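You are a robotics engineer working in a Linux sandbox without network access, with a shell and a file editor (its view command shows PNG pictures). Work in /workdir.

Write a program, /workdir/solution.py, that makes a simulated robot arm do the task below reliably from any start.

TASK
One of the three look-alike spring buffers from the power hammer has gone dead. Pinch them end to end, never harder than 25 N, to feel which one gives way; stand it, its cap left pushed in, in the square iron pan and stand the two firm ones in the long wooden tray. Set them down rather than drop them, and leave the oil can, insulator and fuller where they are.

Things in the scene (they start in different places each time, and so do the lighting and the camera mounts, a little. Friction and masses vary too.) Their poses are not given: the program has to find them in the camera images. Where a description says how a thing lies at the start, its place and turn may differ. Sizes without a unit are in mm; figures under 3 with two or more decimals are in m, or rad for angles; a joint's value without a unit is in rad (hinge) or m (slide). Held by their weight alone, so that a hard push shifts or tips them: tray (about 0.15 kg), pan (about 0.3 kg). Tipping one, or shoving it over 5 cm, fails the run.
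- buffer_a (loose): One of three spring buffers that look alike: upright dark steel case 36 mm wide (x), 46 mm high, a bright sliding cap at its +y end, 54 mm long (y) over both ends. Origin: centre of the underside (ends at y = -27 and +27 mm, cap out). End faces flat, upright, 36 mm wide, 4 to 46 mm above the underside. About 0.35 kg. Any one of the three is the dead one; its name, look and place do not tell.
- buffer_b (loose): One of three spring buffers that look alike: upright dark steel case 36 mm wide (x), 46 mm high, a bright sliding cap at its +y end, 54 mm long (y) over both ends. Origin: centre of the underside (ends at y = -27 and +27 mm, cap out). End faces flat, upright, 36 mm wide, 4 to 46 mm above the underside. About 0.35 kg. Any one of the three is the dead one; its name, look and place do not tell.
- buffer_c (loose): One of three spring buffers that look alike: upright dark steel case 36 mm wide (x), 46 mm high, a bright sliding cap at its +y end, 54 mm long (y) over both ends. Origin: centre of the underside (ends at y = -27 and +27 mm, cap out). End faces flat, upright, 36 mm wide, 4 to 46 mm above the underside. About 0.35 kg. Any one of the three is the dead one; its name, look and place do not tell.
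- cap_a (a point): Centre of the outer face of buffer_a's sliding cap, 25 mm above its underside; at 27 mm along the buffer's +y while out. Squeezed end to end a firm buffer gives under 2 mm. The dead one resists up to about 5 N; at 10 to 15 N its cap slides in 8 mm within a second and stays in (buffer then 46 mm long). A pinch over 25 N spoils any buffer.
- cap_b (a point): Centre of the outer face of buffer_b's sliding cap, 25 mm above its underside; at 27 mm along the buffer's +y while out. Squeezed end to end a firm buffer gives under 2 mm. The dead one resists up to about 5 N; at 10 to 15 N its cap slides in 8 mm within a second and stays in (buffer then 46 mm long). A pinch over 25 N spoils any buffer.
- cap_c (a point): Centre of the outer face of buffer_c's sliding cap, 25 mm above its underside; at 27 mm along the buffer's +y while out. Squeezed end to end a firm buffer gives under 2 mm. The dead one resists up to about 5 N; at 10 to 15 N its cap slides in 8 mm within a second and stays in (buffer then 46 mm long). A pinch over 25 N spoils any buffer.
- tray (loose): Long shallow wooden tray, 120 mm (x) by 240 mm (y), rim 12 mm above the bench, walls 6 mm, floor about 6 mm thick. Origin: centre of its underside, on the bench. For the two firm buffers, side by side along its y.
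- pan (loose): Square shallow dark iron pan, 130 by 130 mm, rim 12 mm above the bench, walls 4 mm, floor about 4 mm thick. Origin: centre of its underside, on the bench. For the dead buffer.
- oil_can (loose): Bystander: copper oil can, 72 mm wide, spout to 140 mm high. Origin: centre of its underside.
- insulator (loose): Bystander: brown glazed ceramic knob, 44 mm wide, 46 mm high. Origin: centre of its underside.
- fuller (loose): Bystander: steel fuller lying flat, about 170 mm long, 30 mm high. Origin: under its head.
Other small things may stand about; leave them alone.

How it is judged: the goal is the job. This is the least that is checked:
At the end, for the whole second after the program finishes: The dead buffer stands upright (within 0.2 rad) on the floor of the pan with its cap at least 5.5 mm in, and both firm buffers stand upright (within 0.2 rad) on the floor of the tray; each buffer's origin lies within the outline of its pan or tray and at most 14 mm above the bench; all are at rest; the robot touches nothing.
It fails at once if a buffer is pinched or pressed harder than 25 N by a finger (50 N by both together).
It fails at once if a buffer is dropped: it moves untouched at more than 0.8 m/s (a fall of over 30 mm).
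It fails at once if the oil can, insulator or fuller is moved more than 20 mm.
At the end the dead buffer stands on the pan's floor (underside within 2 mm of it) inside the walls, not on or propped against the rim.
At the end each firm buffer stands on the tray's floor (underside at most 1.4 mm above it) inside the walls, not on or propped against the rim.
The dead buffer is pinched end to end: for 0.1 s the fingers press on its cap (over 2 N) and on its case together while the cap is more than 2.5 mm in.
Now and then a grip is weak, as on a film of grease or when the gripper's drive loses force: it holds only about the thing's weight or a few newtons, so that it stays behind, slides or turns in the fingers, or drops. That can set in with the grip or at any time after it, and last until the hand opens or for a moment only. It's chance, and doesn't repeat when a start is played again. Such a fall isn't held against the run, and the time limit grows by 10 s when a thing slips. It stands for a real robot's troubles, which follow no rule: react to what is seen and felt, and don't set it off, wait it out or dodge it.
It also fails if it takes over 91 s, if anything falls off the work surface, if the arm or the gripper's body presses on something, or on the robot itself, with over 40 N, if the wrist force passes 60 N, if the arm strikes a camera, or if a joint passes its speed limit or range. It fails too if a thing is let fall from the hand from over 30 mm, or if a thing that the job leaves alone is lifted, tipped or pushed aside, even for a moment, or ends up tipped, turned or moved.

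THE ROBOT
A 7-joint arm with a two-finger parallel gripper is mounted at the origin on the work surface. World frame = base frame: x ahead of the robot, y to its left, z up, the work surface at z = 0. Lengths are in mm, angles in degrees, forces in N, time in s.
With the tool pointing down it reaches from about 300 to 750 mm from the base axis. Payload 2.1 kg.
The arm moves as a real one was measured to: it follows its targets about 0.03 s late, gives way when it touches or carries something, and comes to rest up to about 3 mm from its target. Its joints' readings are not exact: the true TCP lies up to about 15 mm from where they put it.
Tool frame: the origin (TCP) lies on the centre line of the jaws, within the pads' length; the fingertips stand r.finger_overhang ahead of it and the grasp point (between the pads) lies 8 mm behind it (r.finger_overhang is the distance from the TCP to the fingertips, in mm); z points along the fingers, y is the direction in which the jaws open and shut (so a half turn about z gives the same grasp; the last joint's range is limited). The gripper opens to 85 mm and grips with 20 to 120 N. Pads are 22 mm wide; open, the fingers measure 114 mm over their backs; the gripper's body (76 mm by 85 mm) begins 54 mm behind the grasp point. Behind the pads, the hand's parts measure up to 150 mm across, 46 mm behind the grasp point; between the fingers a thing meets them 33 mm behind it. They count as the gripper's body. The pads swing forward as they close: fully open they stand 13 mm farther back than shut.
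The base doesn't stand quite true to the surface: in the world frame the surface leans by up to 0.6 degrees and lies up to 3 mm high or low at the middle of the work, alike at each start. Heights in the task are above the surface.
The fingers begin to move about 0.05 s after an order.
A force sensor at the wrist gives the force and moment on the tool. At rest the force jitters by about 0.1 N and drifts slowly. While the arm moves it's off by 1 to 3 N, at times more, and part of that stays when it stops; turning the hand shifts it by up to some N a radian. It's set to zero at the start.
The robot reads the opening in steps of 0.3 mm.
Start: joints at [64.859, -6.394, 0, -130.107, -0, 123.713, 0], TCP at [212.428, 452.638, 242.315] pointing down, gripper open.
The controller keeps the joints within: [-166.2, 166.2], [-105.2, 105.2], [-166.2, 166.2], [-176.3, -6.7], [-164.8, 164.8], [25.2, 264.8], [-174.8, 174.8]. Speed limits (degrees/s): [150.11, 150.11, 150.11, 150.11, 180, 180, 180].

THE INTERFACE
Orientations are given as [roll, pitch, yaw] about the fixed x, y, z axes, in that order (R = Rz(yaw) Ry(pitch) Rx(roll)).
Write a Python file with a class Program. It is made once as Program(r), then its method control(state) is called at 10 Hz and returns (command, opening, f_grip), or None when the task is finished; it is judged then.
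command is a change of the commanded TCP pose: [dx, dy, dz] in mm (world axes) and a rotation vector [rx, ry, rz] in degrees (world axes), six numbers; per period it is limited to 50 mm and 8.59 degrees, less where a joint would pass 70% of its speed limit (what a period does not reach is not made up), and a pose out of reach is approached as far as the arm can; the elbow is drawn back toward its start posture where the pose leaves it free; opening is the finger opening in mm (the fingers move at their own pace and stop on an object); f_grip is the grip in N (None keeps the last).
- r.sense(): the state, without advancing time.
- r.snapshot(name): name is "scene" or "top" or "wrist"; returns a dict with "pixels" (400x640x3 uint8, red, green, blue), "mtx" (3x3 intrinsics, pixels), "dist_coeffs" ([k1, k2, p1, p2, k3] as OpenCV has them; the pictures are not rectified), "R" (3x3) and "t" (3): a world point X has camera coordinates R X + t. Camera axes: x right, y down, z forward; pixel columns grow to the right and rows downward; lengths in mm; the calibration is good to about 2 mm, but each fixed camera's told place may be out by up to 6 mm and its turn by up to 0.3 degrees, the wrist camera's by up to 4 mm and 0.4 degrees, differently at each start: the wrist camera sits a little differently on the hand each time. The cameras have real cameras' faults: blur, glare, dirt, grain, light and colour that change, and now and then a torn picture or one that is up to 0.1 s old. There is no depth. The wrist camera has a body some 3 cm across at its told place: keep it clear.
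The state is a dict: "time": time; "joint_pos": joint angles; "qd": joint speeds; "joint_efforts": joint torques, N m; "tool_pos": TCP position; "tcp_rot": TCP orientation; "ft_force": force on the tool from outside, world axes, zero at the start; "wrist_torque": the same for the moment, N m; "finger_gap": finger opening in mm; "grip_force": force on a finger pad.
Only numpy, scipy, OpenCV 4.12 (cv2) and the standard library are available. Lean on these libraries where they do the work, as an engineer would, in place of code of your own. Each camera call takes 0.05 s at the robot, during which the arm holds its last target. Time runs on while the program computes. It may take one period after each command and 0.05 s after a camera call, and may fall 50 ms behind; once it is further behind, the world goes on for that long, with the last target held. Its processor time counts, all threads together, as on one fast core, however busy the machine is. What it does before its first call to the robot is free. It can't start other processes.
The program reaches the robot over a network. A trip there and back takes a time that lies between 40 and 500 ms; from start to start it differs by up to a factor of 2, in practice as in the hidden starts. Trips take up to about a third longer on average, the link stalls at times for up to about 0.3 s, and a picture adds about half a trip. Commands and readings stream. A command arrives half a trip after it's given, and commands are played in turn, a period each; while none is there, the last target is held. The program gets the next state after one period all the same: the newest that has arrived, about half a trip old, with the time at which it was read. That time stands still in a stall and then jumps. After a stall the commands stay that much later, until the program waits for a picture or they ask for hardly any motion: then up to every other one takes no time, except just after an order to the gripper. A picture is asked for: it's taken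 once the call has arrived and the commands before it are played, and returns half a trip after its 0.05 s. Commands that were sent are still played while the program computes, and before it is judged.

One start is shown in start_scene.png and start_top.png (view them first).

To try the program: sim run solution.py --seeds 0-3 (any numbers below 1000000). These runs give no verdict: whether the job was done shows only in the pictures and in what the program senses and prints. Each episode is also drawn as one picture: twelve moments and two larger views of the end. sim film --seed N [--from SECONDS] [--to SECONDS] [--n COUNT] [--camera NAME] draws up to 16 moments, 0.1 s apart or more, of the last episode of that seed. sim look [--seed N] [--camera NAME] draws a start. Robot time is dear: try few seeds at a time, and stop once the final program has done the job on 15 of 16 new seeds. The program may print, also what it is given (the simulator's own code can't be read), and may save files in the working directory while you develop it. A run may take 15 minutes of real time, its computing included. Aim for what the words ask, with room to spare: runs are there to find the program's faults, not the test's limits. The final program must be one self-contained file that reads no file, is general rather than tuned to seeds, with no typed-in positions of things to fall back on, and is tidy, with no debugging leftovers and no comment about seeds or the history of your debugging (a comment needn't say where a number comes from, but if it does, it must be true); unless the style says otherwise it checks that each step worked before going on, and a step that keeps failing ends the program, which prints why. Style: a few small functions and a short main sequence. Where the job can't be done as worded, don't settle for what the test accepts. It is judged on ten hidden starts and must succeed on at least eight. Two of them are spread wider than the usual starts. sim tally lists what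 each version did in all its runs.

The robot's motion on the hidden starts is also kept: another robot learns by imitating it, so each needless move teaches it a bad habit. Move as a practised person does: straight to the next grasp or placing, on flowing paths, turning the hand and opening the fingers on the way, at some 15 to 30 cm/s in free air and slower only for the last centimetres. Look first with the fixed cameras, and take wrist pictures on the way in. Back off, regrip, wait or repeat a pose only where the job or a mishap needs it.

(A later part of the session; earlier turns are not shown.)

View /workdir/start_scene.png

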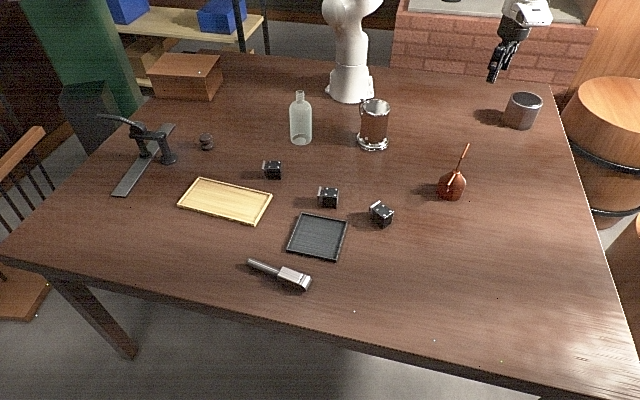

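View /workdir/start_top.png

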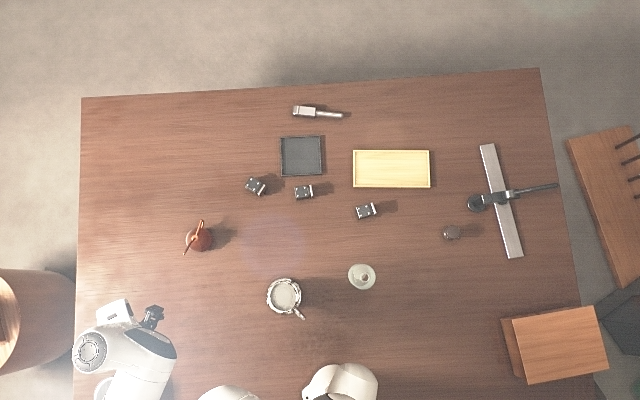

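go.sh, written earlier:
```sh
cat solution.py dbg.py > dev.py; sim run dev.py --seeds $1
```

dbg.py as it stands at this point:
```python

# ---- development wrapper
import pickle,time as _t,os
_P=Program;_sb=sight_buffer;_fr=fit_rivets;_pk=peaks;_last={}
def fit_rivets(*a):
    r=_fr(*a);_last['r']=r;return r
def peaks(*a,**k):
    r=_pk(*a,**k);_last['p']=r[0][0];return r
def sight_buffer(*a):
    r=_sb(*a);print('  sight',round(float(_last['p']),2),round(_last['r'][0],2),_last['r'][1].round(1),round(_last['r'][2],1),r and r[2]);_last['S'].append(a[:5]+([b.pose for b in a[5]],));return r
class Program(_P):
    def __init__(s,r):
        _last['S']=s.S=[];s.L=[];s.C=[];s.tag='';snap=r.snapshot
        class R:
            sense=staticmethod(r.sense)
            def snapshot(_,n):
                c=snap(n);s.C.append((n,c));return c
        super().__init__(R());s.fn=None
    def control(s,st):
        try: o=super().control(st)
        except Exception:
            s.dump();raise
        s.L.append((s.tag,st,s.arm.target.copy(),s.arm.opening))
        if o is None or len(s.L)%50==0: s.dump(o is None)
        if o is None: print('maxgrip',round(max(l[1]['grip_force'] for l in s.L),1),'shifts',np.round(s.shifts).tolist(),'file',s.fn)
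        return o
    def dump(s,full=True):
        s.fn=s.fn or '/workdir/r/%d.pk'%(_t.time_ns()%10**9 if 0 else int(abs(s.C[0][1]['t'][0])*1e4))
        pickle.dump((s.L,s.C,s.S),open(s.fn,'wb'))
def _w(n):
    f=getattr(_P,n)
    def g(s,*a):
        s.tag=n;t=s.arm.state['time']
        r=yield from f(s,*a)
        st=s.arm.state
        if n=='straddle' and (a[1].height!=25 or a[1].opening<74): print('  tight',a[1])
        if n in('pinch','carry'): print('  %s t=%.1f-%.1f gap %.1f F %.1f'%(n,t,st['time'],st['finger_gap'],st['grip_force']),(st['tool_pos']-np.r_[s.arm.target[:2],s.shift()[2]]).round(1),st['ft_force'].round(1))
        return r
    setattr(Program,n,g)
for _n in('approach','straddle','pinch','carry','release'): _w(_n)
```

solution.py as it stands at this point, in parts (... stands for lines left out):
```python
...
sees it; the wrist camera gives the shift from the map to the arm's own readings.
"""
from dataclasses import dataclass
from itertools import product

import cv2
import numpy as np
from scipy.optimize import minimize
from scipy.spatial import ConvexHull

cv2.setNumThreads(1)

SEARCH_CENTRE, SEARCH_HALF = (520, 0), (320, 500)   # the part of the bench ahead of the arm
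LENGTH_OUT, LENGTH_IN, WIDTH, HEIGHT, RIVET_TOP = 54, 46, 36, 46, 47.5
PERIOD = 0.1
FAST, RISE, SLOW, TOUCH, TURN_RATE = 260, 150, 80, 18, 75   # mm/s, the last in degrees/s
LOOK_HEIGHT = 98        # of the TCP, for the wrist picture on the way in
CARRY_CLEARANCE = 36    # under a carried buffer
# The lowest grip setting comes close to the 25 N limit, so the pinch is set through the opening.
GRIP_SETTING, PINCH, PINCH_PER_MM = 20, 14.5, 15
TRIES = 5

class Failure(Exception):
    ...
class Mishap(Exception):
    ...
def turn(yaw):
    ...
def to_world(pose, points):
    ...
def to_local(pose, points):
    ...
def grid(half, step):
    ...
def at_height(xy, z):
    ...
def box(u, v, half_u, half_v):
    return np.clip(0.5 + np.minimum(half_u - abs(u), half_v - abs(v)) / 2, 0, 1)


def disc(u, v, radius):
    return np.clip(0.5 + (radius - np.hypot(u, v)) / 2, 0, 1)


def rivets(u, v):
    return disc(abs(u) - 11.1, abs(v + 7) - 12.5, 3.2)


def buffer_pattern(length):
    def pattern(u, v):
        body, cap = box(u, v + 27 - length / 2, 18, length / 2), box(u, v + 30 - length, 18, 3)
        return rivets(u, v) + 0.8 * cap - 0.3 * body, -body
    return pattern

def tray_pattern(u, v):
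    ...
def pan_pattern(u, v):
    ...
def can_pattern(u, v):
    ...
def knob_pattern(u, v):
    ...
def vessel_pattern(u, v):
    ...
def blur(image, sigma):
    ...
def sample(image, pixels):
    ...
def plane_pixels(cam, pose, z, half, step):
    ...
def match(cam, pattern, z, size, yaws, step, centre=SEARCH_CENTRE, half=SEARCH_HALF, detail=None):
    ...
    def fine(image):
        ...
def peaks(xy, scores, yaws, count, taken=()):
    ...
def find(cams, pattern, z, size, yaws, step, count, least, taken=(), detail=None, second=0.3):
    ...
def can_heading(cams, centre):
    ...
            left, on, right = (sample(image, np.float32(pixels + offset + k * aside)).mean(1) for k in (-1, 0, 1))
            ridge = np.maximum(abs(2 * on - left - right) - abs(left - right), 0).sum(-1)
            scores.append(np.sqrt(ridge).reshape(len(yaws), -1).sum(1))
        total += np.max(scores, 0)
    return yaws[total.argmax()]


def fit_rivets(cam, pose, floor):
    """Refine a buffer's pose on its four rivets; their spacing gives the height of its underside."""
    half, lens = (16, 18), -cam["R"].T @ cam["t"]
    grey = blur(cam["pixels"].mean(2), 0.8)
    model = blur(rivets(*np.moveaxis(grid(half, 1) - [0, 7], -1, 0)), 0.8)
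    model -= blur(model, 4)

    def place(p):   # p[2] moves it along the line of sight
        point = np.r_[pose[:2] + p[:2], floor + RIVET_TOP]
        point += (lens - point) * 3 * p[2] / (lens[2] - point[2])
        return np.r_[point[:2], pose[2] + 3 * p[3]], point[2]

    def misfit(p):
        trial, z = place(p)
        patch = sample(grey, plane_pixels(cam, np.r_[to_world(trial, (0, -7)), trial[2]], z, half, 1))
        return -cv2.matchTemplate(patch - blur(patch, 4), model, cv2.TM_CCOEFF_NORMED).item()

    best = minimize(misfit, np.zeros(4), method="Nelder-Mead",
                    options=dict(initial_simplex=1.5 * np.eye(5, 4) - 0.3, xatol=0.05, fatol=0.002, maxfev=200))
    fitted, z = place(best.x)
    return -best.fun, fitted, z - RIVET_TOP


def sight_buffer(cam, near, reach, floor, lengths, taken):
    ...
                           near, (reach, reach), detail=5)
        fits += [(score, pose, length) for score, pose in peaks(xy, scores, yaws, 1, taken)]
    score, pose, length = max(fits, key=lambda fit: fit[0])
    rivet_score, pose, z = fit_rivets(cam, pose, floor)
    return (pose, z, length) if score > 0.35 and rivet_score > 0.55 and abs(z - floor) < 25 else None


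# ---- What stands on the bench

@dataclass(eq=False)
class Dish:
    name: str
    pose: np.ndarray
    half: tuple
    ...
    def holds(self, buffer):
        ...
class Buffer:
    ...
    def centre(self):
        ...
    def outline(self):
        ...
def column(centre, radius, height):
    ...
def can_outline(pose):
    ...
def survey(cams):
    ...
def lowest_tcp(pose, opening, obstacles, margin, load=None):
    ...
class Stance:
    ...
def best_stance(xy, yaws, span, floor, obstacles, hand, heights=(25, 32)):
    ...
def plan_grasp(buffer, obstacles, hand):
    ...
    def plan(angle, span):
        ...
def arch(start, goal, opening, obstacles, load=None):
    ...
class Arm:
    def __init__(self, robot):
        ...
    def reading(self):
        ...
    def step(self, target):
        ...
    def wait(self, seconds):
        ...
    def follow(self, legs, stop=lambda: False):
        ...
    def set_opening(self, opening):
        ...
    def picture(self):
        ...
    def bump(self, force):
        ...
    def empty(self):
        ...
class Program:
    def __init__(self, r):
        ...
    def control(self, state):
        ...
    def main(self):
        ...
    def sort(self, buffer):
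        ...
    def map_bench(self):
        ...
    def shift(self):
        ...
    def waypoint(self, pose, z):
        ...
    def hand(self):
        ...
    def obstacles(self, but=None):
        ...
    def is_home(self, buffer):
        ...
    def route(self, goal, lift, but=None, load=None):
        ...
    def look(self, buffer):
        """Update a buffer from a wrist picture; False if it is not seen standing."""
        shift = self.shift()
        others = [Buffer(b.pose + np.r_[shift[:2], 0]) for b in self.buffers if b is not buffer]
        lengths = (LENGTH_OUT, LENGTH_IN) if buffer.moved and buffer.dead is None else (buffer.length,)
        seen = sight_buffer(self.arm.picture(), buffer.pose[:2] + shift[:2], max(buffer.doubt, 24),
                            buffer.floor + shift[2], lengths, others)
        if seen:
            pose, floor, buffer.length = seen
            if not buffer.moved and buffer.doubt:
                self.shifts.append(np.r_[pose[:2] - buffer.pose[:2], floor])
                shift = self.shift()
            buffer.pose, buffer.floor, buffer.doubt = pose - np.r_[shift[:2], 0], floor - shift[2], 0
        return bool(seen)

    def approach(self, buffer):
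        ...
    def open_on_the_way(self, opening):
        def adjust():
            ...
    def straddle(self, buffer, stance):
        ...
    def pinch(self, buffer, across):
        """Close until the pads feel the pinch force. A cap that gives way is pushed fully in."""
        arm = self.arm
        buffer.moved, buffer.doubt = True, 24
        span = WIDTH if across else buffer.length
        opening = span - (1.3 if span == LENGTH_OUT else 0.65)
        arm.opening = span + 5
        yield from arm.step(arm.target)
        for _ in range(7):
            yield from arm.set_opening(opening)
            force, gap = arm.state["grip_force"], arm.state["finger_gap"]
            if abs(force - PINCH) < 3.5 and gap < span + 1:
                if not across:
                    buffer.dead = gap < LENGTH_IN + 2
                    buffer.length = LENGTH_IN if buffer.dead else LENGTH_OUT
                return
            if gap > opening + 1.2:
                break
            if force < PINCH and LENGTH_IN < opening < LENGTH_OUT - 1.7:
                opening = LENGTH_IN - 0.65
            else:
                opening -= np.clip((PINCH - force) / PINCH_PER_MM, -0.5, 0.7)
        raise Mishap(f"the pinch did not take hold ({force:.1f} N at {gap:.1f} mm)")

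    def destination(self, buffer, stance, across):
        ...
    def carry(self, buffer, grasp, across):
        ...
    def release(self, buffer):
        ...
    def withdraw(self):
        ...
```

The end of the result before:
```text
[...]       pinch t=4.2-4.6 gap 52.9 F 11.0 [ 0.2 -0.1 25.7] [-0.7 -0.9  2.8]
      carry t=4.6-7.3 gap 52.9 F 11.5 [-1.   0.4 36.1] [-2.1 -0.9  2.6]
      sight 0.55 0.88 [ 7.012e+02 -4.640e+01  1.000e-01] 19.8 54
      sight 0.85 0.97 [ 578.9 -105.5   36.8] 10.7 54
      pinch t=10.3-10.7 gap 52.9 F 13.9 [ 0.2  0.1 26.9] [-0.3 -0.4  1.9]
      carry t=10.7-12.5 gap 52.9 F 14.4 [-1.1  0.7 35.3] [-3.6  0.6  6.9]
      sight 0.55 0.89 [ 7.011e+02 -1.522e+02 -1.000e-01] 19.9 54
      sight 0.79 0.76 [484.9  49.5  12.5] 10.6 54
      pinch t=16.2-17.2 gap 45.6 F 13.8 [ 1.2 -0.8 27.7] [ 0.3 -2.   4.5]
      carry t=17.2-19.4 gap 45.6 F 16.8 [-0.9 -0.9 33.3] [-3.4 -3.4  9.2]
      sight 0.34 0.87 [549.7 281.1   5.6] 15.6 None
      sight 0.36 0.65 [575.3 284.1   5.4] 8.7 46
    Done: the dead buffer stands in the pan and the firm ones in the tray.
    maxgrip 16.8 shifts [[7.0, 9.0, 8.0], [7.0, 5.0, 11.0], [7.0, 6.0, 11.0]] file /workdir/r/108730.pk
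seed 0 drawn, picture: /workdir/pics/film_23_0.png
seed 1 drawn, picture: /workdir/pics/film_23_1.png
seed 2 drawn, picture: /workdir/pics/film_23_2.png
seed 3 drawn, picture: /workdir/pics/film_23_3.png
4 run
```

```bash
cd /workdir; cat > v.py <<'E'
import sys,pickle,numpy as np,cv2
I=[]
for a in sys.argv[1:]:
    f,idx=a.split(':');L,C,S=pickle.load(open(f'r/{f}.pk','rb'))
    I+=[S[int(i)][0]['pixels'][...,::-1] for i in idx.split(',')]
I+=[I[0]*0]*(-len(I)%3)
cv2.imwrite('m.png',np.vstack([np.hstack(I[i:i+3]) for i in range(0,len(I),3)]))
E
python3 v.py 140031:1,2,3,5,6 725801:1 133745:3,4,6,7,8,9 108730:1,5,6
```

View /workdir/m.png

View /workdir/pics/film_23_2.png

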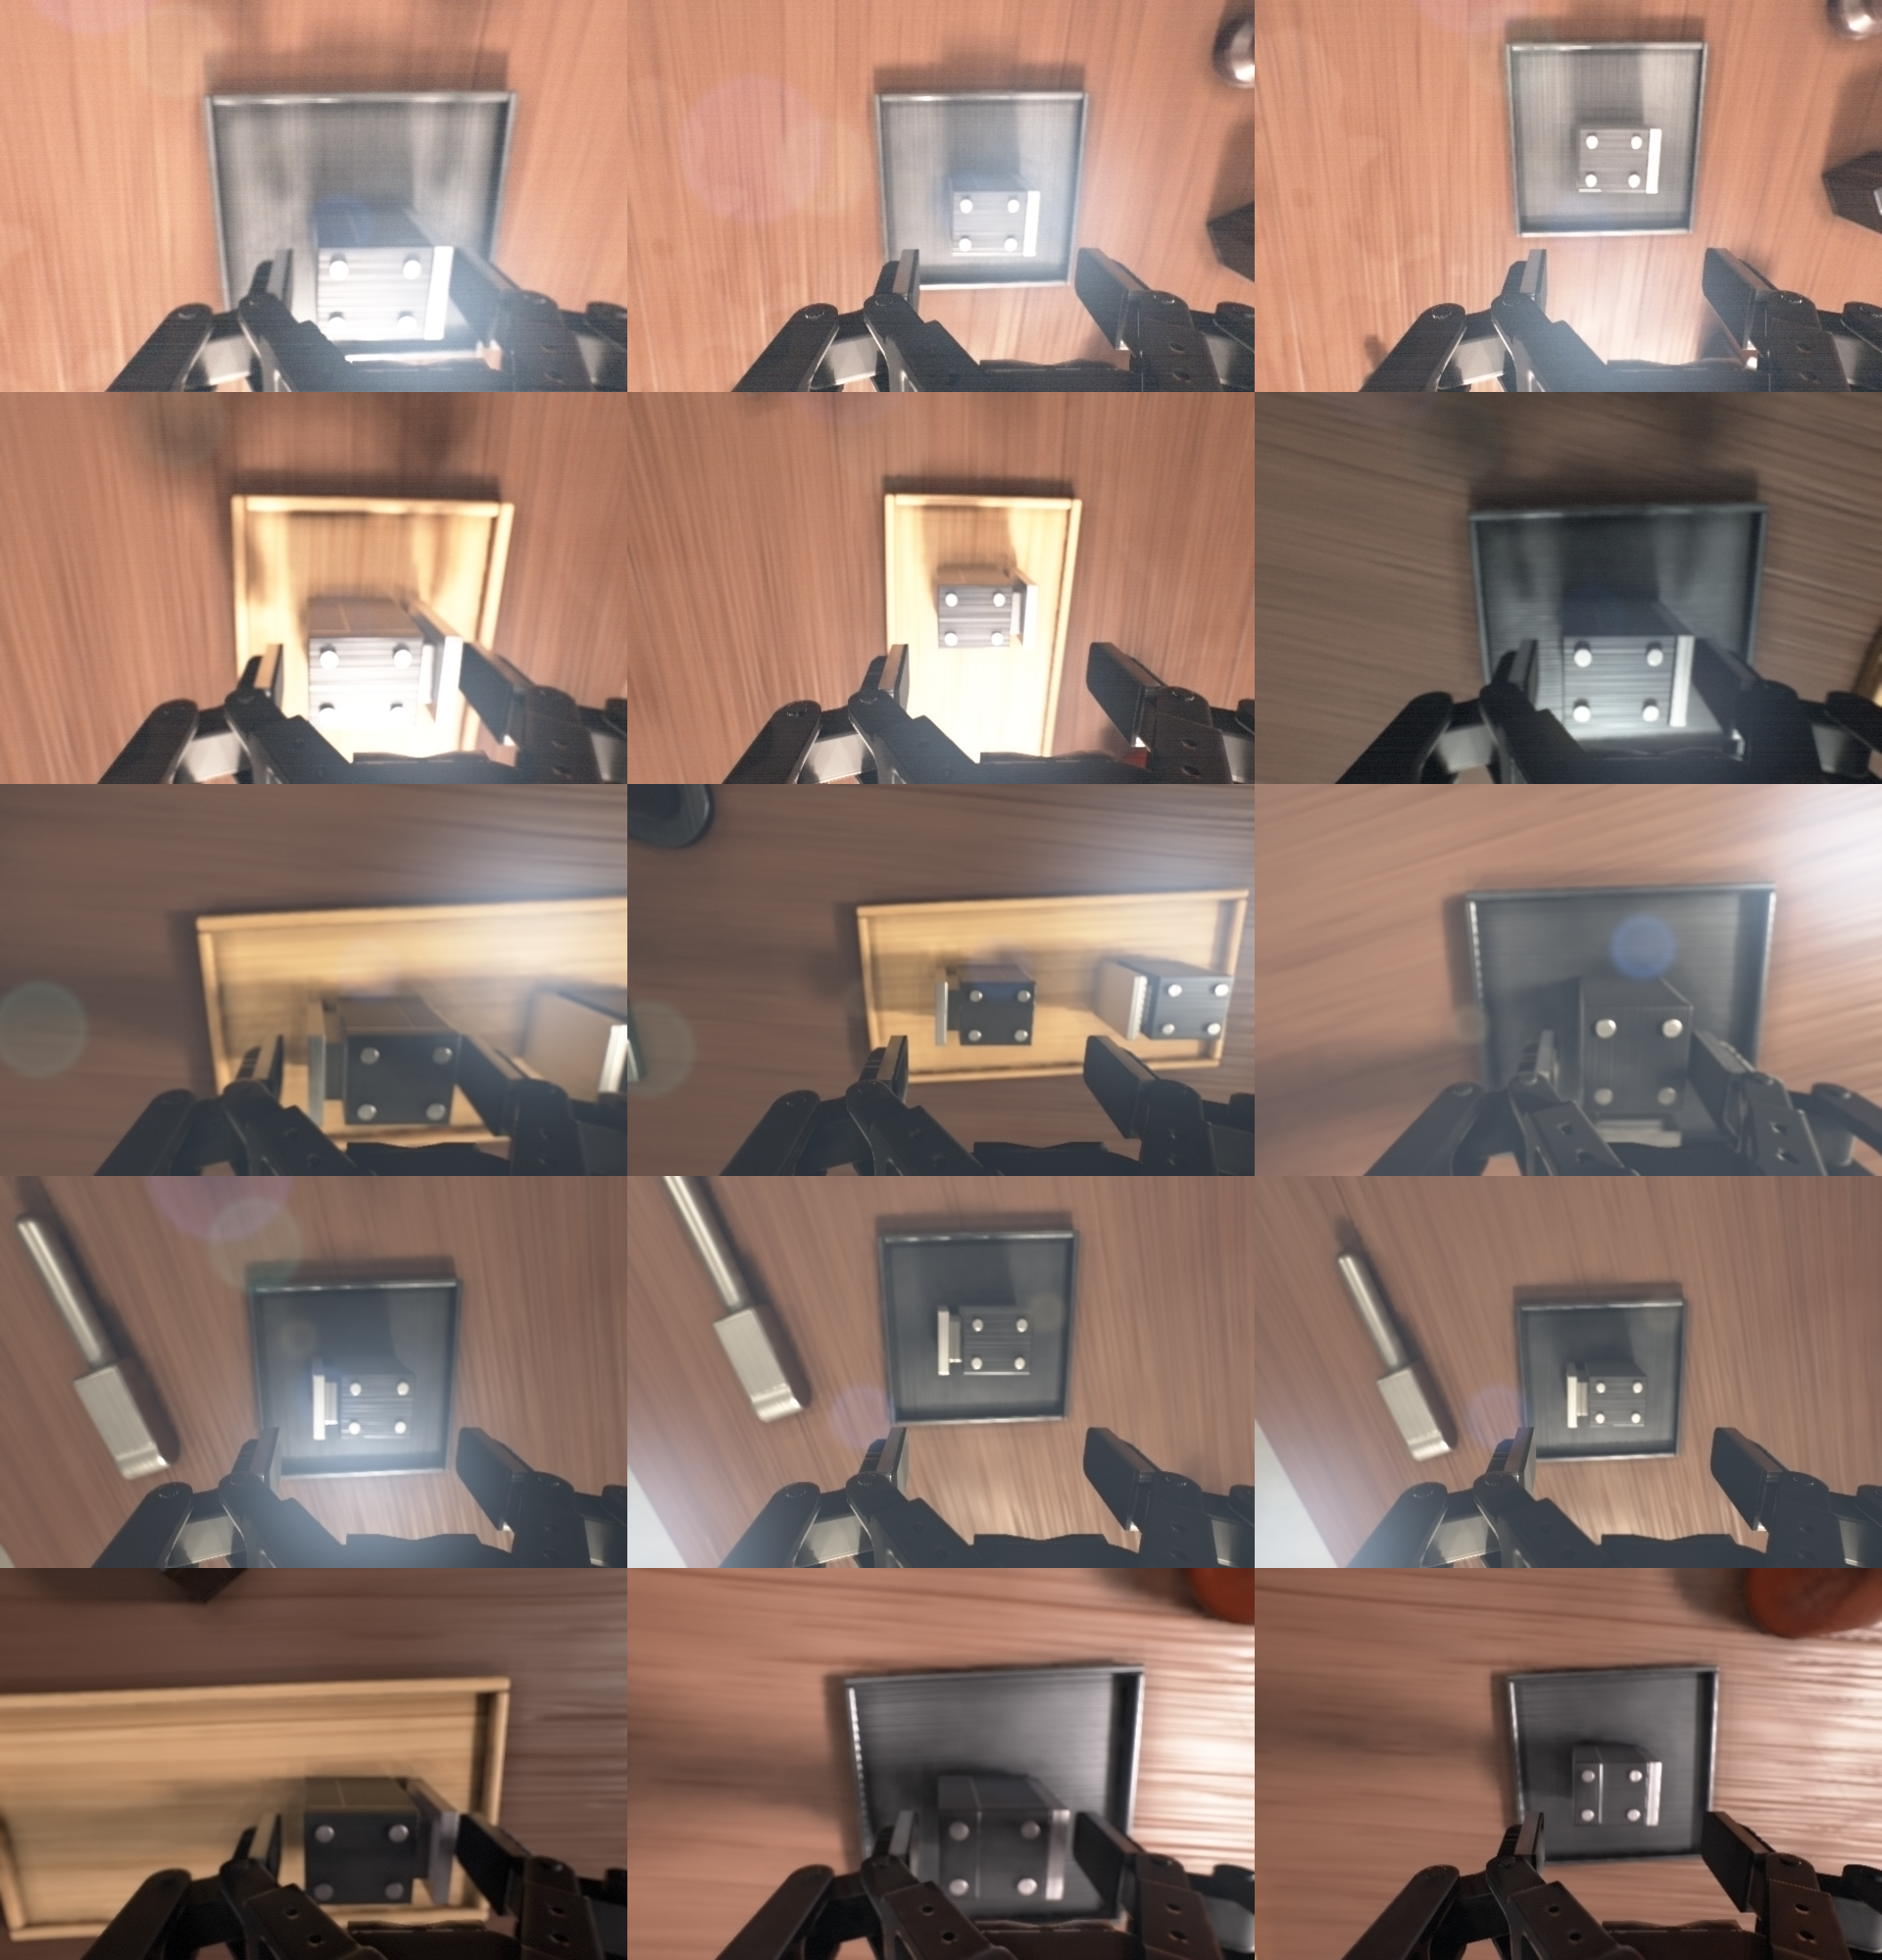

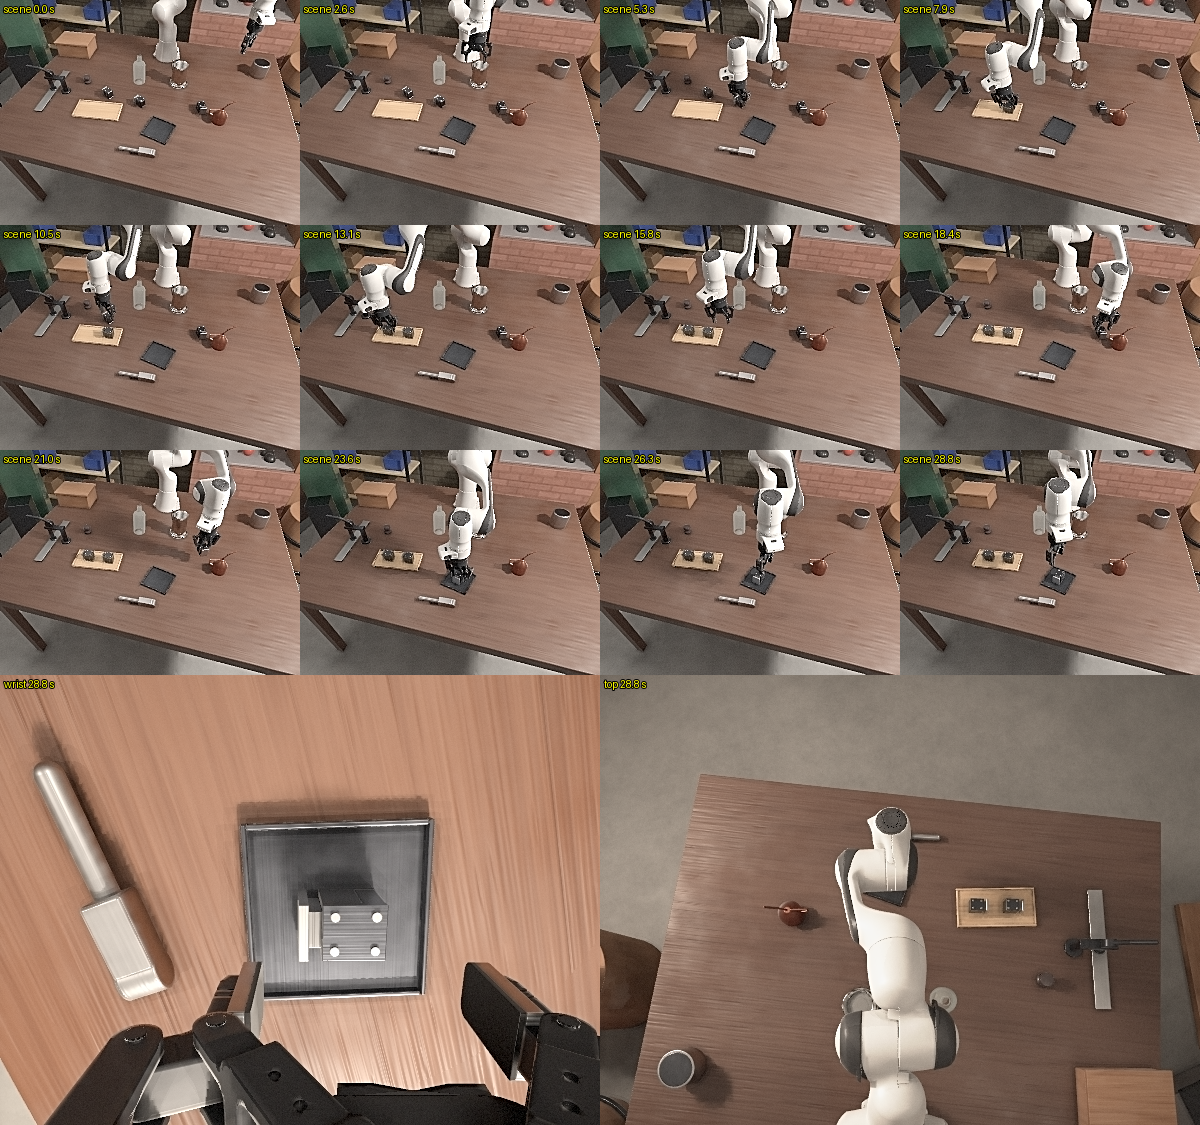

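```bash
cd /workdir; python3 - <<'E'
s=open('solution.py').read()
a=s.index("def fit_rivets");b=s.index("# ---- What stands")
s=s[:a]+'''def find_rivets(cam, near, reach, z, taken):
    """The best rectangle of four bright dots near a place: their centres on the plane z, and scores."""
    xy = grid((reach + 24,) * 2, 1) + near
    grey = sample(blur(cam["pixels"].mean(2), 1), plane_pixels(cam, np.r_[near, 0], z, (reach + 29,) * 2, 1))
    dots = cv2.matchTemplate(grey, np.float32(disc(*grid((5, 5), 1).T, 3.2)), cv2.TM_CCOEFF_NORMED)
    spread, yaws = np.pad(cv2.dilate(dots, np.ones((3, 3)))[4:-4, 4:-4], 4), np.arange(0, 180, 6)
    scores = np.array([sum(np.roll(spread, -np.rint(corner).astype(int), (0, 1)) for corner in RIVETS @ turn(yaw).T)
                       for yaw in yaws])
    inner = np.s_[..., 24:-24, 24:-24]
    _, pose = peaks(xy[24:-24, 24:-24], scores[inner], yaws, 1, taken)[0]
    centres, strengths = [], []
    for guess in to_world(pose, RIVETS):
        window = np.linalg.norm(xy - guess, axis=-1) < 4
        strengths.append(dots[window].max())
        centres.append(np.average(xy[window], 0, np.maximum(dots[window] - strengths[-1] + 0.25, 0)))
    return np.array(centres), np.array(strengths)


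def sight_buffer(cam, expected, reach, floor, length, taken):
    """The upright buffer within reach of the expected pose in a wrist picture: (pose, floor) or None."""
    z, lens = floor + RIVET_TOP, -cam["R"].T @ cam["t"]
    centres, strengths = find_rivets(cam, to_world(expected, (0, CASE_Y)), reach, z, taken)
    clear = strengths > 0.55
    if clear.sum() < 3 or strengths.mean() < 0.62:
        return None
    fits = []
    for order in ([0, 1, 2, 3], [1, 2, 3, 0], [2, 3, 0, 1], [3, 0, 1, 2]):
        model = np.c_[RIVETS[order] @ [1, 1j], np.ones(4)][clear]    # seen = zoom * model + middle
        (zoom, middle), misfit, *_ = np.linalg.lstsq(model, centres[clear] @ [1, 1j], rcond=None)
        top = lens + ([middle.real, middle.imag, z] - lens) / abs(zoom)
        pose = np.r_[top[:2], np.angle(zoom, deg=True)]
        pose[:2] = to_world(pose, (0, -CASE_Y))
        likeness = match(cam, buffer_pattern(length), top[2], (36, 36), pose[2:], 2, pose[:2], (0, 0), 5)[1].item()
        score = likeness - 0.03 * misfit.item() + 0.08 * np.cos(np.radians(pose[2] - expected[2]))
        fits.append((score, misfit.item(), pose, top[2] - RIVET_TOP))
    _, misfit, pose, underside = max(fits, key=lambda fit: fit[0])
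    return (pose, underside) if misfit < 5 and abs(underside - floor) < 25 else None


'''+s[b:]
s=s.replace('''def rivets(u, v):
    return disc(abs(u) - 11.1, abs(v + 7) - 12.5, 3.2)


''','').replace("        return rivets(u, v) + 0.8 * cap - 0.3 * body, -body","        rivets = sum(disc(u - x, v - y - CASE_Y, 3.2) for x, y in RIVETS)\n        return rivets + 0.8 * cap - 0.3 * body, -body")
s=s.replace("PERIOD = 0.1\n","CASE_Y = -7             # middle of the case, along the buffer\nRIVETS = np.array([(1, 1), (-1, 1), (-1, -1), (1, -1)]) * (11.1, 12.5)   # about the middle of the case\nPERIOD = 0.1\n")
s=s.replace("from scipy.optimize import minimize\n","")
s=s.replace('''        lengths = (LENGTH_OUT, LENGTH_IN) if buffer.moved and buffer.dead is None else (buffer.length,)
        seen = sight_buffer(self.arm.picture(), buffer.pose[:2] + shift[:2], max(buffer.doubt, 24),
                            buffer.floor + shift[2], lengths, others)''','''        seen = sight_buffer(self.arm.picture(), buffer.pose + np.r_[shift[:2], 0], buffer.doubt,
                            buffer.floor + shift[2], buffer.length, others)''').replace("pose, floor, buffer.length = seen","pose, floor = seen")
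open('solution.py','w').write(s)
E
cat > t4.py <<'E'
import solution as S,pickle,glob,numpy as np,time
_f=S.find_rivets
def f(*a):
    global last;last=_f(*a);return last
S.find_rivets=f
for fn in sorted(glob.glob('r/*.pk')):
    L,C,SS=pickle.load(open(fn,'rb'));print(fn)
    for cam,near,reach,floor,lengths,tk in SS:
        t=time.process_time()
        r=S.sight_buffer(cam,np.r_[near,0],reach,floor,lengths[0],[S.Buffer(p) for p in tk])
        print(last[1].round(2),r and (r[0].round(1),round(r[1],1)),round(time.process_time()-t,3))
E
python3 t4.py
```

```text
r/108730.pk
[0.95 0.95 0.94 0.96] (array([431.3, 200.9,  33. ]), np.float64(8.8)) 0.052
[0.95 0.93 0.95 0.94] (array([700.8, -46.4,  -0. ]), np.float64(20.5)) 0.048
[0.94 0.96 0.96 0.96] (array([ 578.7, -105.5,   36.8]), np.float64(11.0)) 0.048
[0.92 0.93 0.96 0.91] (array([ 7.008e+02, -1.522e+02, -1.000e-01]), np.float64(20.4)) 0.046
[0.96 0.97 0.87 0.95] (array([484.5,  49.5,  12.5]), np.float64(11.4)) 0.048
[0.95 0.88 0.91 0.93] (array([549.9, 281.3,   5.6]), np.float64(15.3)) 0.046
[0.95 0.94 0.87 0.97] (array([550.5, 280.7,   5.4]), np.float64(16.0)) 0.047
r/133745.pk
[0.94 0.93 0.92 0.96] (array([517.1, -43.5, 156.3]), np.float64(8.2)) 0.05
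[0.94 0.88 0.92 0.92] (array([ 611. , -171.3,    5.1]), np.float64(16.7)) 0.047
[0.92 0.93 0.94 0.92] (array([ 497.5, -238.1,  153.9]), np.float64(9.0)) 0.049
[0.91 0.77 0.9  0.91] (array([ 621.7, -277.3,    4.5]), np.float64(17.7)) 0.048
[0.89 0.89 0.93 0.93] (array([ 623.9, -291.3, -175.4]), np.float64(15.4)) 0.046
[0.94 0.91 0.92 0.96] (array([479.4, 287.7, -63.6]), np.float64(7.1)) 0.049
[0.96 0.92 0.94 0.93] (array([653.2, 100.5,  74.8]), np.float64(16.1)) 0.046
[0.92 0.92 0.94 0.91] (array([652.4, 103.9,  75.4]), np.float64(13.0)) 0.047
[0.87 0.94 0.95 0.89] (array([652.4, 103.8,  74.9]), np.float64(12.6)) 0.047
[0.92 0.97 0.97 0.95] (array([652.6, 103.3,  75. ]), np.float64(13.7)) 0.047
r/140031.pk
[0.89 0.92 0.87 0.83] (array([587.8, 101. , 124.3]), np.float64(10.2)) 0.037
[0.5  0.74 0.58 0.44] None 0.016
[0.75 0.93 0.89 0.7 ] (array([ 613.8, -238. ,  -85.2]), np.float64(16.1)) 0.035
[0.91 0.93 0.93 0.85] (array([ 600.3, -239.3,   94.4]), np.float64(14.9)) 0.034
[0.97 0.96 0.91 0.93] (array([ 409.8, -231.9,  123.2]), np.float64(8.5)) 0.036
[0.53 0.64 0.43 0.47] None 0.016
[0.65 0.85 0.91 0.78] (array([616.1, 241.8,  90.1]), np.float64(16.1)) 0.034
[0.94 0.96 0.96 0.96] (array([485.5, -75. , 164.8]), np.float64(10.0)) 0.036
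[0.86 0.93 0.93 0.9 ] (array([617.2, 360.5,   0. ]), np.float64(18.3)) 0.035
r/725801.pk
[0.95 0.96 0.95 0.94] (array([417.3,  94.8, -20.8]), np.float64(8.0)) 0.049
[0.77 0.85 0.84 0.71] (array([714.4, -51.5,  15.1]), np.float64(17.0)) 0.046
[0.93 0.98 0.96 0.95] (array([493.3, -80.3, -75.7]), np.float64(9.3)) 0.049
[0.92 0.85 0.8  0.92] (array([670. , 145.9, -85.5]), np.float64(17.6)) 0.047
[0.94 0.95 0.92 0.9 ] (array([471.2, 235.8, -13.4]), np.float64(8.7)) 0.052
[0.87 0.85 0.89 0.85] (array([664. , 247.5,   5. ]), np.float64(17.8)) 0.046
```

```bash
cd /workdir; sed -i 's/+ 0.08 \* np.cos/+ 0.15 * np.cos/; s/opening = span - (1.3 if span == LENGTH_OUT else 0.65)/opening = span - SQUEEZE[span]/; s/opening = LENGTH_IN - 0.65/opening = LENGTH_IN - SQUEEZE[LENGTH_IN]/; s/^TRIES = 5/SQUEEZE = {LENGTH_OUT: 1.3, LENGTH_IN: 0.65, WIDTH: 0.4}   # closing that gives about the pinch force\nTRIES = 5/' solution.py
python3 - <<'E'
s=open('dbg.py').read()
a=s.index("_P=Program");b=s.index("class Program(_P)")
s=s[:a]+'''_P=Program;_sb=sight_buffer;_fr=find_rivets;_last={}
np.set_printoptions(suppress=True)
def find_rivets(*a):
    r=_fr(*a);_last['r']=r;return r
def sight_buffer(*a):
    r=_sb(*a);print('  sight',len(_last['S']),_last['r'][1].round(2),r and (r[0].round(1).tolist(),((r[0]-a[1]+180)%360-180).round().tolist(),round(float(r[1]),1)));_last['S'].append(a[:5]+([b.pose for b in a[5]],));return r
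'''+s[b:]
open('dbg.py','w').write(s)
E
rm r/*; sh go.sh 2,5,113,115,122,146,105,128
```

```text
seed 2: ran (30.51 s, 0.51 s of it while the program computed)
  peaks (forces smoothed over 0.04 s; joint_speed as a share of its limit): {'wrist_N': 7.76, 'joint_speed': 0.4}
  printed:
      sight 0 [0.93 0.94 0.96 0.96] ([517.0, -43.5, 156.3], [5.0, 1.0, -4.0], 8.4)
      pinch t=4.9-5.6 gap 52.6 F 16.0 [-0.   0.5 25.2] [-1.3 -0.4  2. ]
      carry t=5.6-7.7 gap 52.6 F 16.5 [-0.7  1.1 33.6] [-0.9 -0.   1.8]
      sight 1 [0.94 0.92 0.91 0.91] ([612.4, -185.2, -174.8], [1.0, 1.0, 0.0], 16.6)
      sight 2 [0.94 0.94 0.96 0.9 ] ([497.5, -238.1, 153.9], [3.0, -5.0, 4.0], 9.2)
      pinch t=10.7-11.4 gap 52.6 F 16.1 [ 0.1  0.9 26.1] [-1.5  0.2  3.5]
      carry t=11.4-13.3 gap 52.6 F 16.3 [-0.6  1.  34.6] [-0.6  0.6  1.8]
      sight 3 [0.92 0.81 0.9  0.89] ([622.9, -291.1, -175.4], [1.0, 2.0, -0.0], 17.3)
      sight 4 [0.92 0.94 0.93 0.95] ([479.4, 287.8, -63.9], [-3.0, 6.0, -4.0], 6.9)
      tight Stance(pose=array([474.0612752 , 287.73396016,  26.11437768]), height=25, opening=56, cost=np.float64(1014.7100858102946))
      pinch t=18.0-18.4 gap 35.8 F 12.5 [ 0.1 -0.2 24. ] [-1.2 -0.8  2.8]
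      carry t=18.4-21.1 gap 35.8 F 14.3 [-1.4  0.5 30.7] [-4.4 -0.9 10.9]
      sight 5 [0.96 0.93 0.94 0.94] ([666.5, 97.1, -105.1], [-1.0, 1.0, -0.0], 15.6)
      sight 6 [0.94 0.96 0.94 0.92] ([665.4, 100.5, -104.5], [-1.0, 3.0, 1.0], 13.1)
      pinch t=24.8-26.4 gap 45.9 F 13.1 [ 0.8  0.7 31.7] [-0.6  0.3  3.6]
      carry t=26.4-27.9 gap 45.9 F 13.3 [-0.3  0.2 31.9] [-1.6  0.1  4.7]
      sight 7 [0.73 0.87 0.73 0.51] ([671.6, 95.8, -105.0], [3.0, -0.0, -0.0], 14.8)
    Done: the dead buffer stands in the pan and the firm ones in the tray.
    maxgrip 18.3 shifts [[5.0, 1.0, 8.0], [8.0, -4.0, 9.0], [3.0, 4.0, 7.0]] file /workdir/r/133745.pk
seed 5: ran (23.25 s, 0.52 s of it while the program computed)
  peaks (forces smoothed over 0.04 s; joint_speed as a share of its limit): {'wrist_N': 9.12, 'joint_speed': 0.31}
  printed:
      sight 0 [0.97 0.96 0.96 0.94] ([360.9, 227.2, -8.0], [3.0, 5.0, 2.0], 5.1)
      pinch t=3.8-4.2 gap 52.9 F 12.1 [ 0.2 -0.1 25.8] [ 0.8 -1.4  2.6]
      carry t=4.2-6.3 gap 52.9 F 10.2 [-0.8  0.2 34.3] [-0.3 -0.7  2.1]
      sight 1 [0.86 0.81 0.93 0.58] ([540.4, 228.1, 4.7], [2.0, 3.0, -0.0], 9.7)
      sight 2 [0.95 0.96 0.79 0.7 ] ([438.3, -16.3, 161.4], [3.0, -3.0, 1.0], 3.1)
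      tight Stance(pose=array([433.71126289, -19.74938964, -18.63895689]), height=32, opening=74, cost=np.float64(70.95183778683425))
      pinch t=9.7-10.4 gap 52.6 F 15.7 [ 0.1  0.6 31.5] [ 0.5 -0.5  3.4]
      carry t=10.4-13.3 gap 52.6 F 17.0 [-0.7 -0.5 39.5] [-1.6 -2.2  8.7]
      sight 3 [0.78 0.73 0.92 0.9 ] ([531.4, 328.3, -175.7], [0.0, 2.0, -1.0], 12.6)
      sight 4 [0.94 0.96 0.97 0.95] ([443.3, -120.2, -4.7], [1.0, -4.0, -5.0], 5.5)
      pinch t=17.5-18.5 gap 45.6 F 14.5 [ 0.8 -0.9 27.9] [ 0.4 -2.1  6.2]
      carry t=18.5-20.6 gap 45.6 F 14.9 [-0.7  0.6 34.5] [ 0.3 -1.   3.2]
      sight 5 [0.93 0.59 0.9  0.94] ([620.1, -55.9, -14.5], [4.0, 5.0, 0.0], 8.2)
    Done: the dead buffer stands in the pan and the firm ones in the tray.
    maxgrip 17.0 shifts [[3.0, 5.0, 5.0], [6.0, 2.0, 3.0], [5.0, -0.0, 6.0]] file /workdir/r/341551.pk
seed 113: ran (23.24 s, 0.54 s of it while the program computed)
  peaks (forces smoothed over 0.04 s; joint_speed as a share of its limit): {'wrist_N': 10.04, 'joint_speed': 0.46}
  printed:
      sight 0 [0.95 0.93 0.96 0.97] ([433.6, 96.4, -158.1], [-4.0, 0.0, 2.0], 7.7)
      tight Stance(pose=array([438.        ,  96.        ,  21.85656782]), height=32, opening=70, cost=np.float64(192.94919727463966))
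      pinch t=4.5-5.5 gap 45.6 F 12.9 [ 0.8  1.8 34. ] [-1.   1.3  6.5]
      carry t=5.5-7.8 gap 45.6 F 11.0 [-0.6  0.2 41.4] [-0.4 -0.9  2.2]
      sight 1 [0.92 0.96 0.98 0.87] ([628.6, 197.1, 170.0], [-2.0, -3.0, -0.0], 17.1)
      sight 2 [0.93 0.91 0.95 0.95] ([431.0, 6.4, -171.0], [1.0, -2.0, -1.0], 6.7)
      tight Stance(pose=array([434.70778294,   7.00934799,   8.99001184]), height=25, opening=70, cost=np.float64(132.98313609750193))
      pinch t=11.5-12.2 gap 52.6 F 16.2 [ 0.2  0.5 25.3] [-1.2 -1.   3.8]
      carry t=12.2-15.0 gap 52.6 F 16.9 [-0.8  1.  35.1] [-1.4  0.1  4.4]
      sight 3 [0.92 0.86 0.91 0.89] ([626.5, -171.0, 179.7], [-1.0, 1.0, -0.0], 17.9)
      sight 4 [0.98 0.96 0.96 0.95] ([500.1, -209.1, 42.8], [-0.0, -4.0, 3.0], 8.7)
      pinch t=18.1-18.5 gap 52.9 F 14.1 [ 0.7  0.4 27. ] [-0.3  0.2 -0.1]
      carry t=18.5-20.5 gap 52.9 F 14.8 [-0.7  1.  35.8] [-1.2 -0.4  2. ]
      sight 5 [0.94 0.95 0.93 0.87] ([626.3, -276.4, 0.1], [-1.0, 1.0, 0.0], 17.0)
    Done: the dead buffer stands in the pan and the firm ones in the tray.
    maxgrip 20.4 shifts [[-4.0, 0.0, 8.0], [-3.0, -2.0, 7.0], [-4.0, -5.0, 9.0]] file /workdir/r/468978.pk
seed 115: ran (24.05 s, 0.53 s of it while the program computed)
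  peaks (forces smoothed over 0.04 s; joint_speed as a share of its limit): {'wrist_N': 6.62, 'joint_speed': 0.38}
  printed:
      sight 0 [0.95 0.95 0.93 0.96] ([543.5, 282.3, 7.3], [7.0, 6.0, -3.0], 4.5)
      pinch t=4.3-5.3 gap 45.6 F 14.5 [ 1.  -0.3 26.6] [ 0.6 -0.2  3.9]
      carry t=5.3-8.8 gap 45.6 F 15.0 [-1.1  1.1 33.6] [-2.2  2.1 11. ]
      sight 1 [0.95 0.97 0.96 0.81] ([662.8, -240.0, 16.3], [0.0, 5.0, 1.0], 9.6)
      sight 2 [0.92 0.91 0.94 0.96] ([545.1, -79.6, -158.9], [-0.0, -4.0, 1.0], 4.5)
      pinch t=12.0-12.4 gap 52.9 F 12.9 [ 0.3  0.9 25.8] [0.2 0.9 1.1]
      carry t=12.4-14.9 gap 52.9 F 11.2 [-1.  -0.5 33.3] [-0.3  0.8  0.9]
      sight 3 [0.92 0.84 0.75 0.9 ] ([642.8, 172.1, 169.3], [-2.0, -1.0, -1.0], 15.4)
      sight 4 [0.92 0.95 0.94 0.97] ([497.8, 32.4, -81.6], [1.0, 2.0, -2.0], 3.4)
      pinch t=18.3-18.7 gap 52.9 F 16.8 [ 0.1  0.7 25.2] [0.6 0.9 2.9]
      carry t=18.7-21.4 gap 52.9 F 17.2 [-0.7  0.3 34.2] [ 0.  -0.2  4.2]
      sight 5 [0.95 0.34 0.91 0.94] ([662.6, 275.4, -99.6], [-1.0, -1.0, 0.0], 12.5)
    Done: the dead buffer stands in the pan and the firm ones in the tray.
    maxgrip 17.3 shifts [[7.0, 6.0, 5.0], [7.0, 2.0, 4.0], [8.0, 6.0, 3.0]] file /workdir/r/314032.pk
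seed 122: ran (24.27 s, 1.02 s of it while the program computed)
  peaks (forces smoothed over 0.04 s; joint_speed as a share of its limit): {'wrist_N': 7.99, 'joint_speed': 0.41}
  printed:
      sight 0 [0.95 0.93 0.96 0.93] ([436.4, 221.4, 29.7], [12.0, 7.0, -0.0], 5.9)
      pinch t=4.5-5.2 gap 52.6 F 15.6 [ 0.2  0.1 25.7] [-0.8 -0.7  3.5]
      carry t=5.2-8.4 gap 52.6 F 16.1 [-0.8  0.7 36.1] [-1.8  0.3  4. ]
      sight 1 [0.88 0.87 0.86 0.93] ([666.5, -195.3, 4.9], [-1.0, 1.0, -0.0], 16.4)
      sight 2 [0.9  0.93 0.94 0.91] ([545.5, -194.2, -47.4], [3.0, -6.0, 3.0], 7.2)
      pinch t=11.8-12.2 gap 52.9 F 11.7 [-0.4  0.5 26.1] [-1.3 -1.1  2.7]
      carry t=12.2-14.2 gap 52.9 F 12.7 [-0.9  1.3 35. ] [-2.9  0.4  5.2]
      sight 3 [0.84 0.9  0.92 0.86] ([677.4, -302.0, -85.5], [-0.0, -0.0, -0.0], 16.7)
      sight 4 [0.93 0.92 0.93 0.94] ([502.6, 37.8, -2.7], [1.0, -3.0, -3.0], 7.8)
      pinch t=18.4-19.4 gap 45.6 F 13.8 [ 0.9 -0.7 27.7] [-0.4 -2.1  5.6]
      carry t=19.4-21.6 gap 45.6 F 13.3 [-0.5 -0.  34.8] [-1.6 -0.3  6.2]
      sight 5 [0.93 0.83 0.89 0.93] ([693.0, 152.1, 10.2], [-1.0, 4.0, 0.0], 14.1)
    Done: the dead buffer stands in the pan and the firm ones in the tray.
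    maxgrip 16.4 shifts [[12.0, 7.0, 6.0], [15.0, 2.0, 7.0], [15.0, 2.0, 8.0]] file /workdir/r/198672.pk
seed 146: ran (23.62 s, 0.92 s of it while the program computed)
  peaks (forces smoothed over 0.04 s; joint_speed as a share of its limit): {'wrist_N': 9.94, 'joint_speed': 0.39}
  printed:
      sight 0 [0.93 0.96 0.94 0.91] ([390.7, 240.6, -115.8], [3.0, 5.0, 4.0], 6.6)
      pinch t=4.3-5.3 gap 45.6 F 16.1 [ 0.8  1.7 27.1] [-1.   1.   6.6]
      carry t=5.3-7.5 gap 45.6 F 16.4 [-0.4  0.  35. ] [-0.8 -1.   3.4]
      sight 1 [0.76 0.93 0.72 0.45] ([638.1, 241.3, -105.4], [-0.0, 1.0, -0.0], 13.9)
      sight 2 [0.97 0.95 0.92 0.96] ([439.2, -131.5, -72.0], [-2.0, -6.0, -2.0], 7.1)
      pinch t=11.8-12.2 gap 52.9 F 12.5 [ 1.1  0.4 26.6] [0.4 0.1 2.7]
      carry t=12.2-14.4 gap 52.9 F 14.5 [-0.7  0.7 36.5] [-3.1  0.7  6.2]
      sight 3 [0.87 0.95 0.93 0.83] ([677.2, -116.4, -95.1], [-4.0, 1.0, -0.0], 16.1)
      sight 4 [0.92 0.91 0.95 0.95] ([475.3, -209.0, -172.6], [5.0, -1.0, -3.0], 8.0)
      pinch t=18.0-18.4 gap 52.9 F 11.9 [ 0.5  0.4 26.7] [-0.5  0.7  2.1]
      carry t=18.4-20.9 gap 52.9 F 10.9 [-1.   0.4 35.3] [-1.2  1.1  1.6]
      sight 5 [0.94 0.92 0.88 0.92] ([690.7, -10.6, 174.7], [-1.0, 4.0, -0.0], 17.1)
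    Done: the dead buffer stands in the pan and the firm ones in the tray.
    maxgrip 20.0 shifts [[3.0, 5.0, 7.0], [1.0, -2.0, 7.0], [7.0, 1.0, 8.0]] file /workdir/r/13809.pk
seed 105: ran (23.6 s, 0.51 s of it while the program computed)
  peaks (forces smoothed over 0.04 s; joint_speed as a share of its limit): {'wrist_N': 7.36, 'joint_speed': 0.42}
  printed:
      sight 0 [0.92 0.9  0.93 0.93] ([529.7, 178.1, -165.7], [-2.0, -2.0, 4.0], 11.0)
      pinch t=4.3-5.3 gap 45.6 F 13.3 [ 0.6  1.7 26.8] [0.2 0.2 5.3]
      carry t=5.3-8.4 gap 45.6 F 14.9 [-0.3  1.3 32.9] [0.3 0.9 5.7]
      sight 1 [0.92 0.71 0.94 0.93] ([572.1, -268.9, -174.3], [-1.0, -0.0, 1.0], 18.0)
      sight 2 [0.92 0.91 0.95 0.96] ([467.3, -69.9, -158.1], [2.0, -4.0, 2.0], 7.6)
      pinch t=11.9-12.4 gap 52.9 F 13.9 [ 0.8  0.4 24.4] [ 1.2 -1.5  4.8]
      carry t=12.4-15.1 gap 52.9 F 11.3 [-1.5 -0.  34. ] [-2.4 -1.7  5.3]
      sight 3 [0.96 0.9  0.93 0.97] ([687.1, 47.8, 175.2], [-1.0, 3.0, 0.0], 18.0)
      sight 4 [0.92 0.89 0.84 0.97] ([554.1, 3.1, -154.6], [-0.0, -1.0, 5.0], 8.7)
      pinch t=18.2-18.6 gap 52.9 F 13.5 [ 0.7  0.4 25.1] [ 1.  -0.5  0.9]
      carry t=18.6-20.9 gap 52.9 F 11.3 [-1.  -0.3 33.7] [-0.6 -1.4  2.9]
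      sight 5 [0.91 0.94 0.9  0.94] ([695.7, 150.6, 174.8], [-2.0, 3.0, -0.0], 18.1)
    Done: the dead buffer stands in the pan and the firm ones in the tray.
    maxgrip 14.9 shifts [[-2.0, -2.0, 11.0], [-1.0, -6.0, 8.0], [-2.0, -5.0, 9.0]] file /workdir/r/295992.pk
seed 128: ran (24.24 s, 0.53 s of it while the program computed)
  peaks (forces smoothed over 0.04 s; joint_speed as a share of its limit): {'wrist_N': 8.45, 'joint_speed': 0.39}
  printed:
      sight 0 [0.97 0.97 0.97 0.95] ([532.6, 58.0, -34.3], [5.0, 2.0, -4.0], 9.3)
      pinch t=4.6-5.0 gap 52.9 F 12.8 [-0.1  0.2 25.3] [ 0.1 -1.9  2.7]
      carry t=5.0-7.5 gap 52.9 F 10.8 [-0.9  1.2 33.8] [-0.3  0.   2.1]
      sight 1 [0.92 0.47 0.86 0.93] ([625.6, -190.3, -5.8], [1.0, 3.0, -1.0], 17.0)
      sight 2 [0.96 0.98 0.96 0.95] ([442.6, -81.2, -5.6], [-2.0, -3.0, 4.0], 8.7)
      pinch t=10.8-11.8 gap 45.6 F 15.6 [ 1.1 -0.1 26.8] [ 0.4 -1.1  4.9]
      carry t=11.8-14.5 gap 45.6 F 15.5 [-0.8 -0.  34.3] [-0.1 -0.9  1.5]
      sight 3 [0.95 0.4  0.86 0.94] ([671.5, 162.0, -6.2], [1.0, 6.0, -1.0], 16.4)
      sight 4 [0.96 0.98 0.96 0.97] ([392.7, -253.2, -30.7], [-1.0, -2.0, -1.0], 9.0)
      pinch t=19.1-19.5 gap 52.9 F 12.6 [-0.1  0.5 25.7] [-0.2 -1.2  2.1]
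      carry t=19.5-21.6 gap 52.9 F 11.9 [-1.   1.4 35.5] [-0.5 -0.6  0.2]
      sight 5 [0.95 0.63 0.96 0.91] ([616.3, -295.9, -6.0], [2.0, 3.0, -1.0], 16.9)
    Done: the dead buffer stands in the pan and the firm ones in the tray.
    maxgrip 17.0 shifts [[5.0, 2.0, 9.0], [3.0, -1.0, 9.0], [3.0, -1.0, 9.0]] file /workdir/r/480696.pk
seed 2 drawn, picture: /workdir/pics/film_31_2.png
seed 5 drawn, picture: /workdir/pics/film_31_5.png
seed 105 drawn, picture: /workdir/pics/film_31_105.png
seed 113 drawn, picture: /workdir/pics/film_31_113.png
seed 115 drawn, picture: /workdir/pics/film_31_115.png
seed 122 drawn, picture: /workdir/pics/film_31_122.png
seed 128 drawn, picture: /workdir/pics/film_31_128.png
seed 146 drawn, picture: /workdir/pics/film_31_146.png
8 run
```

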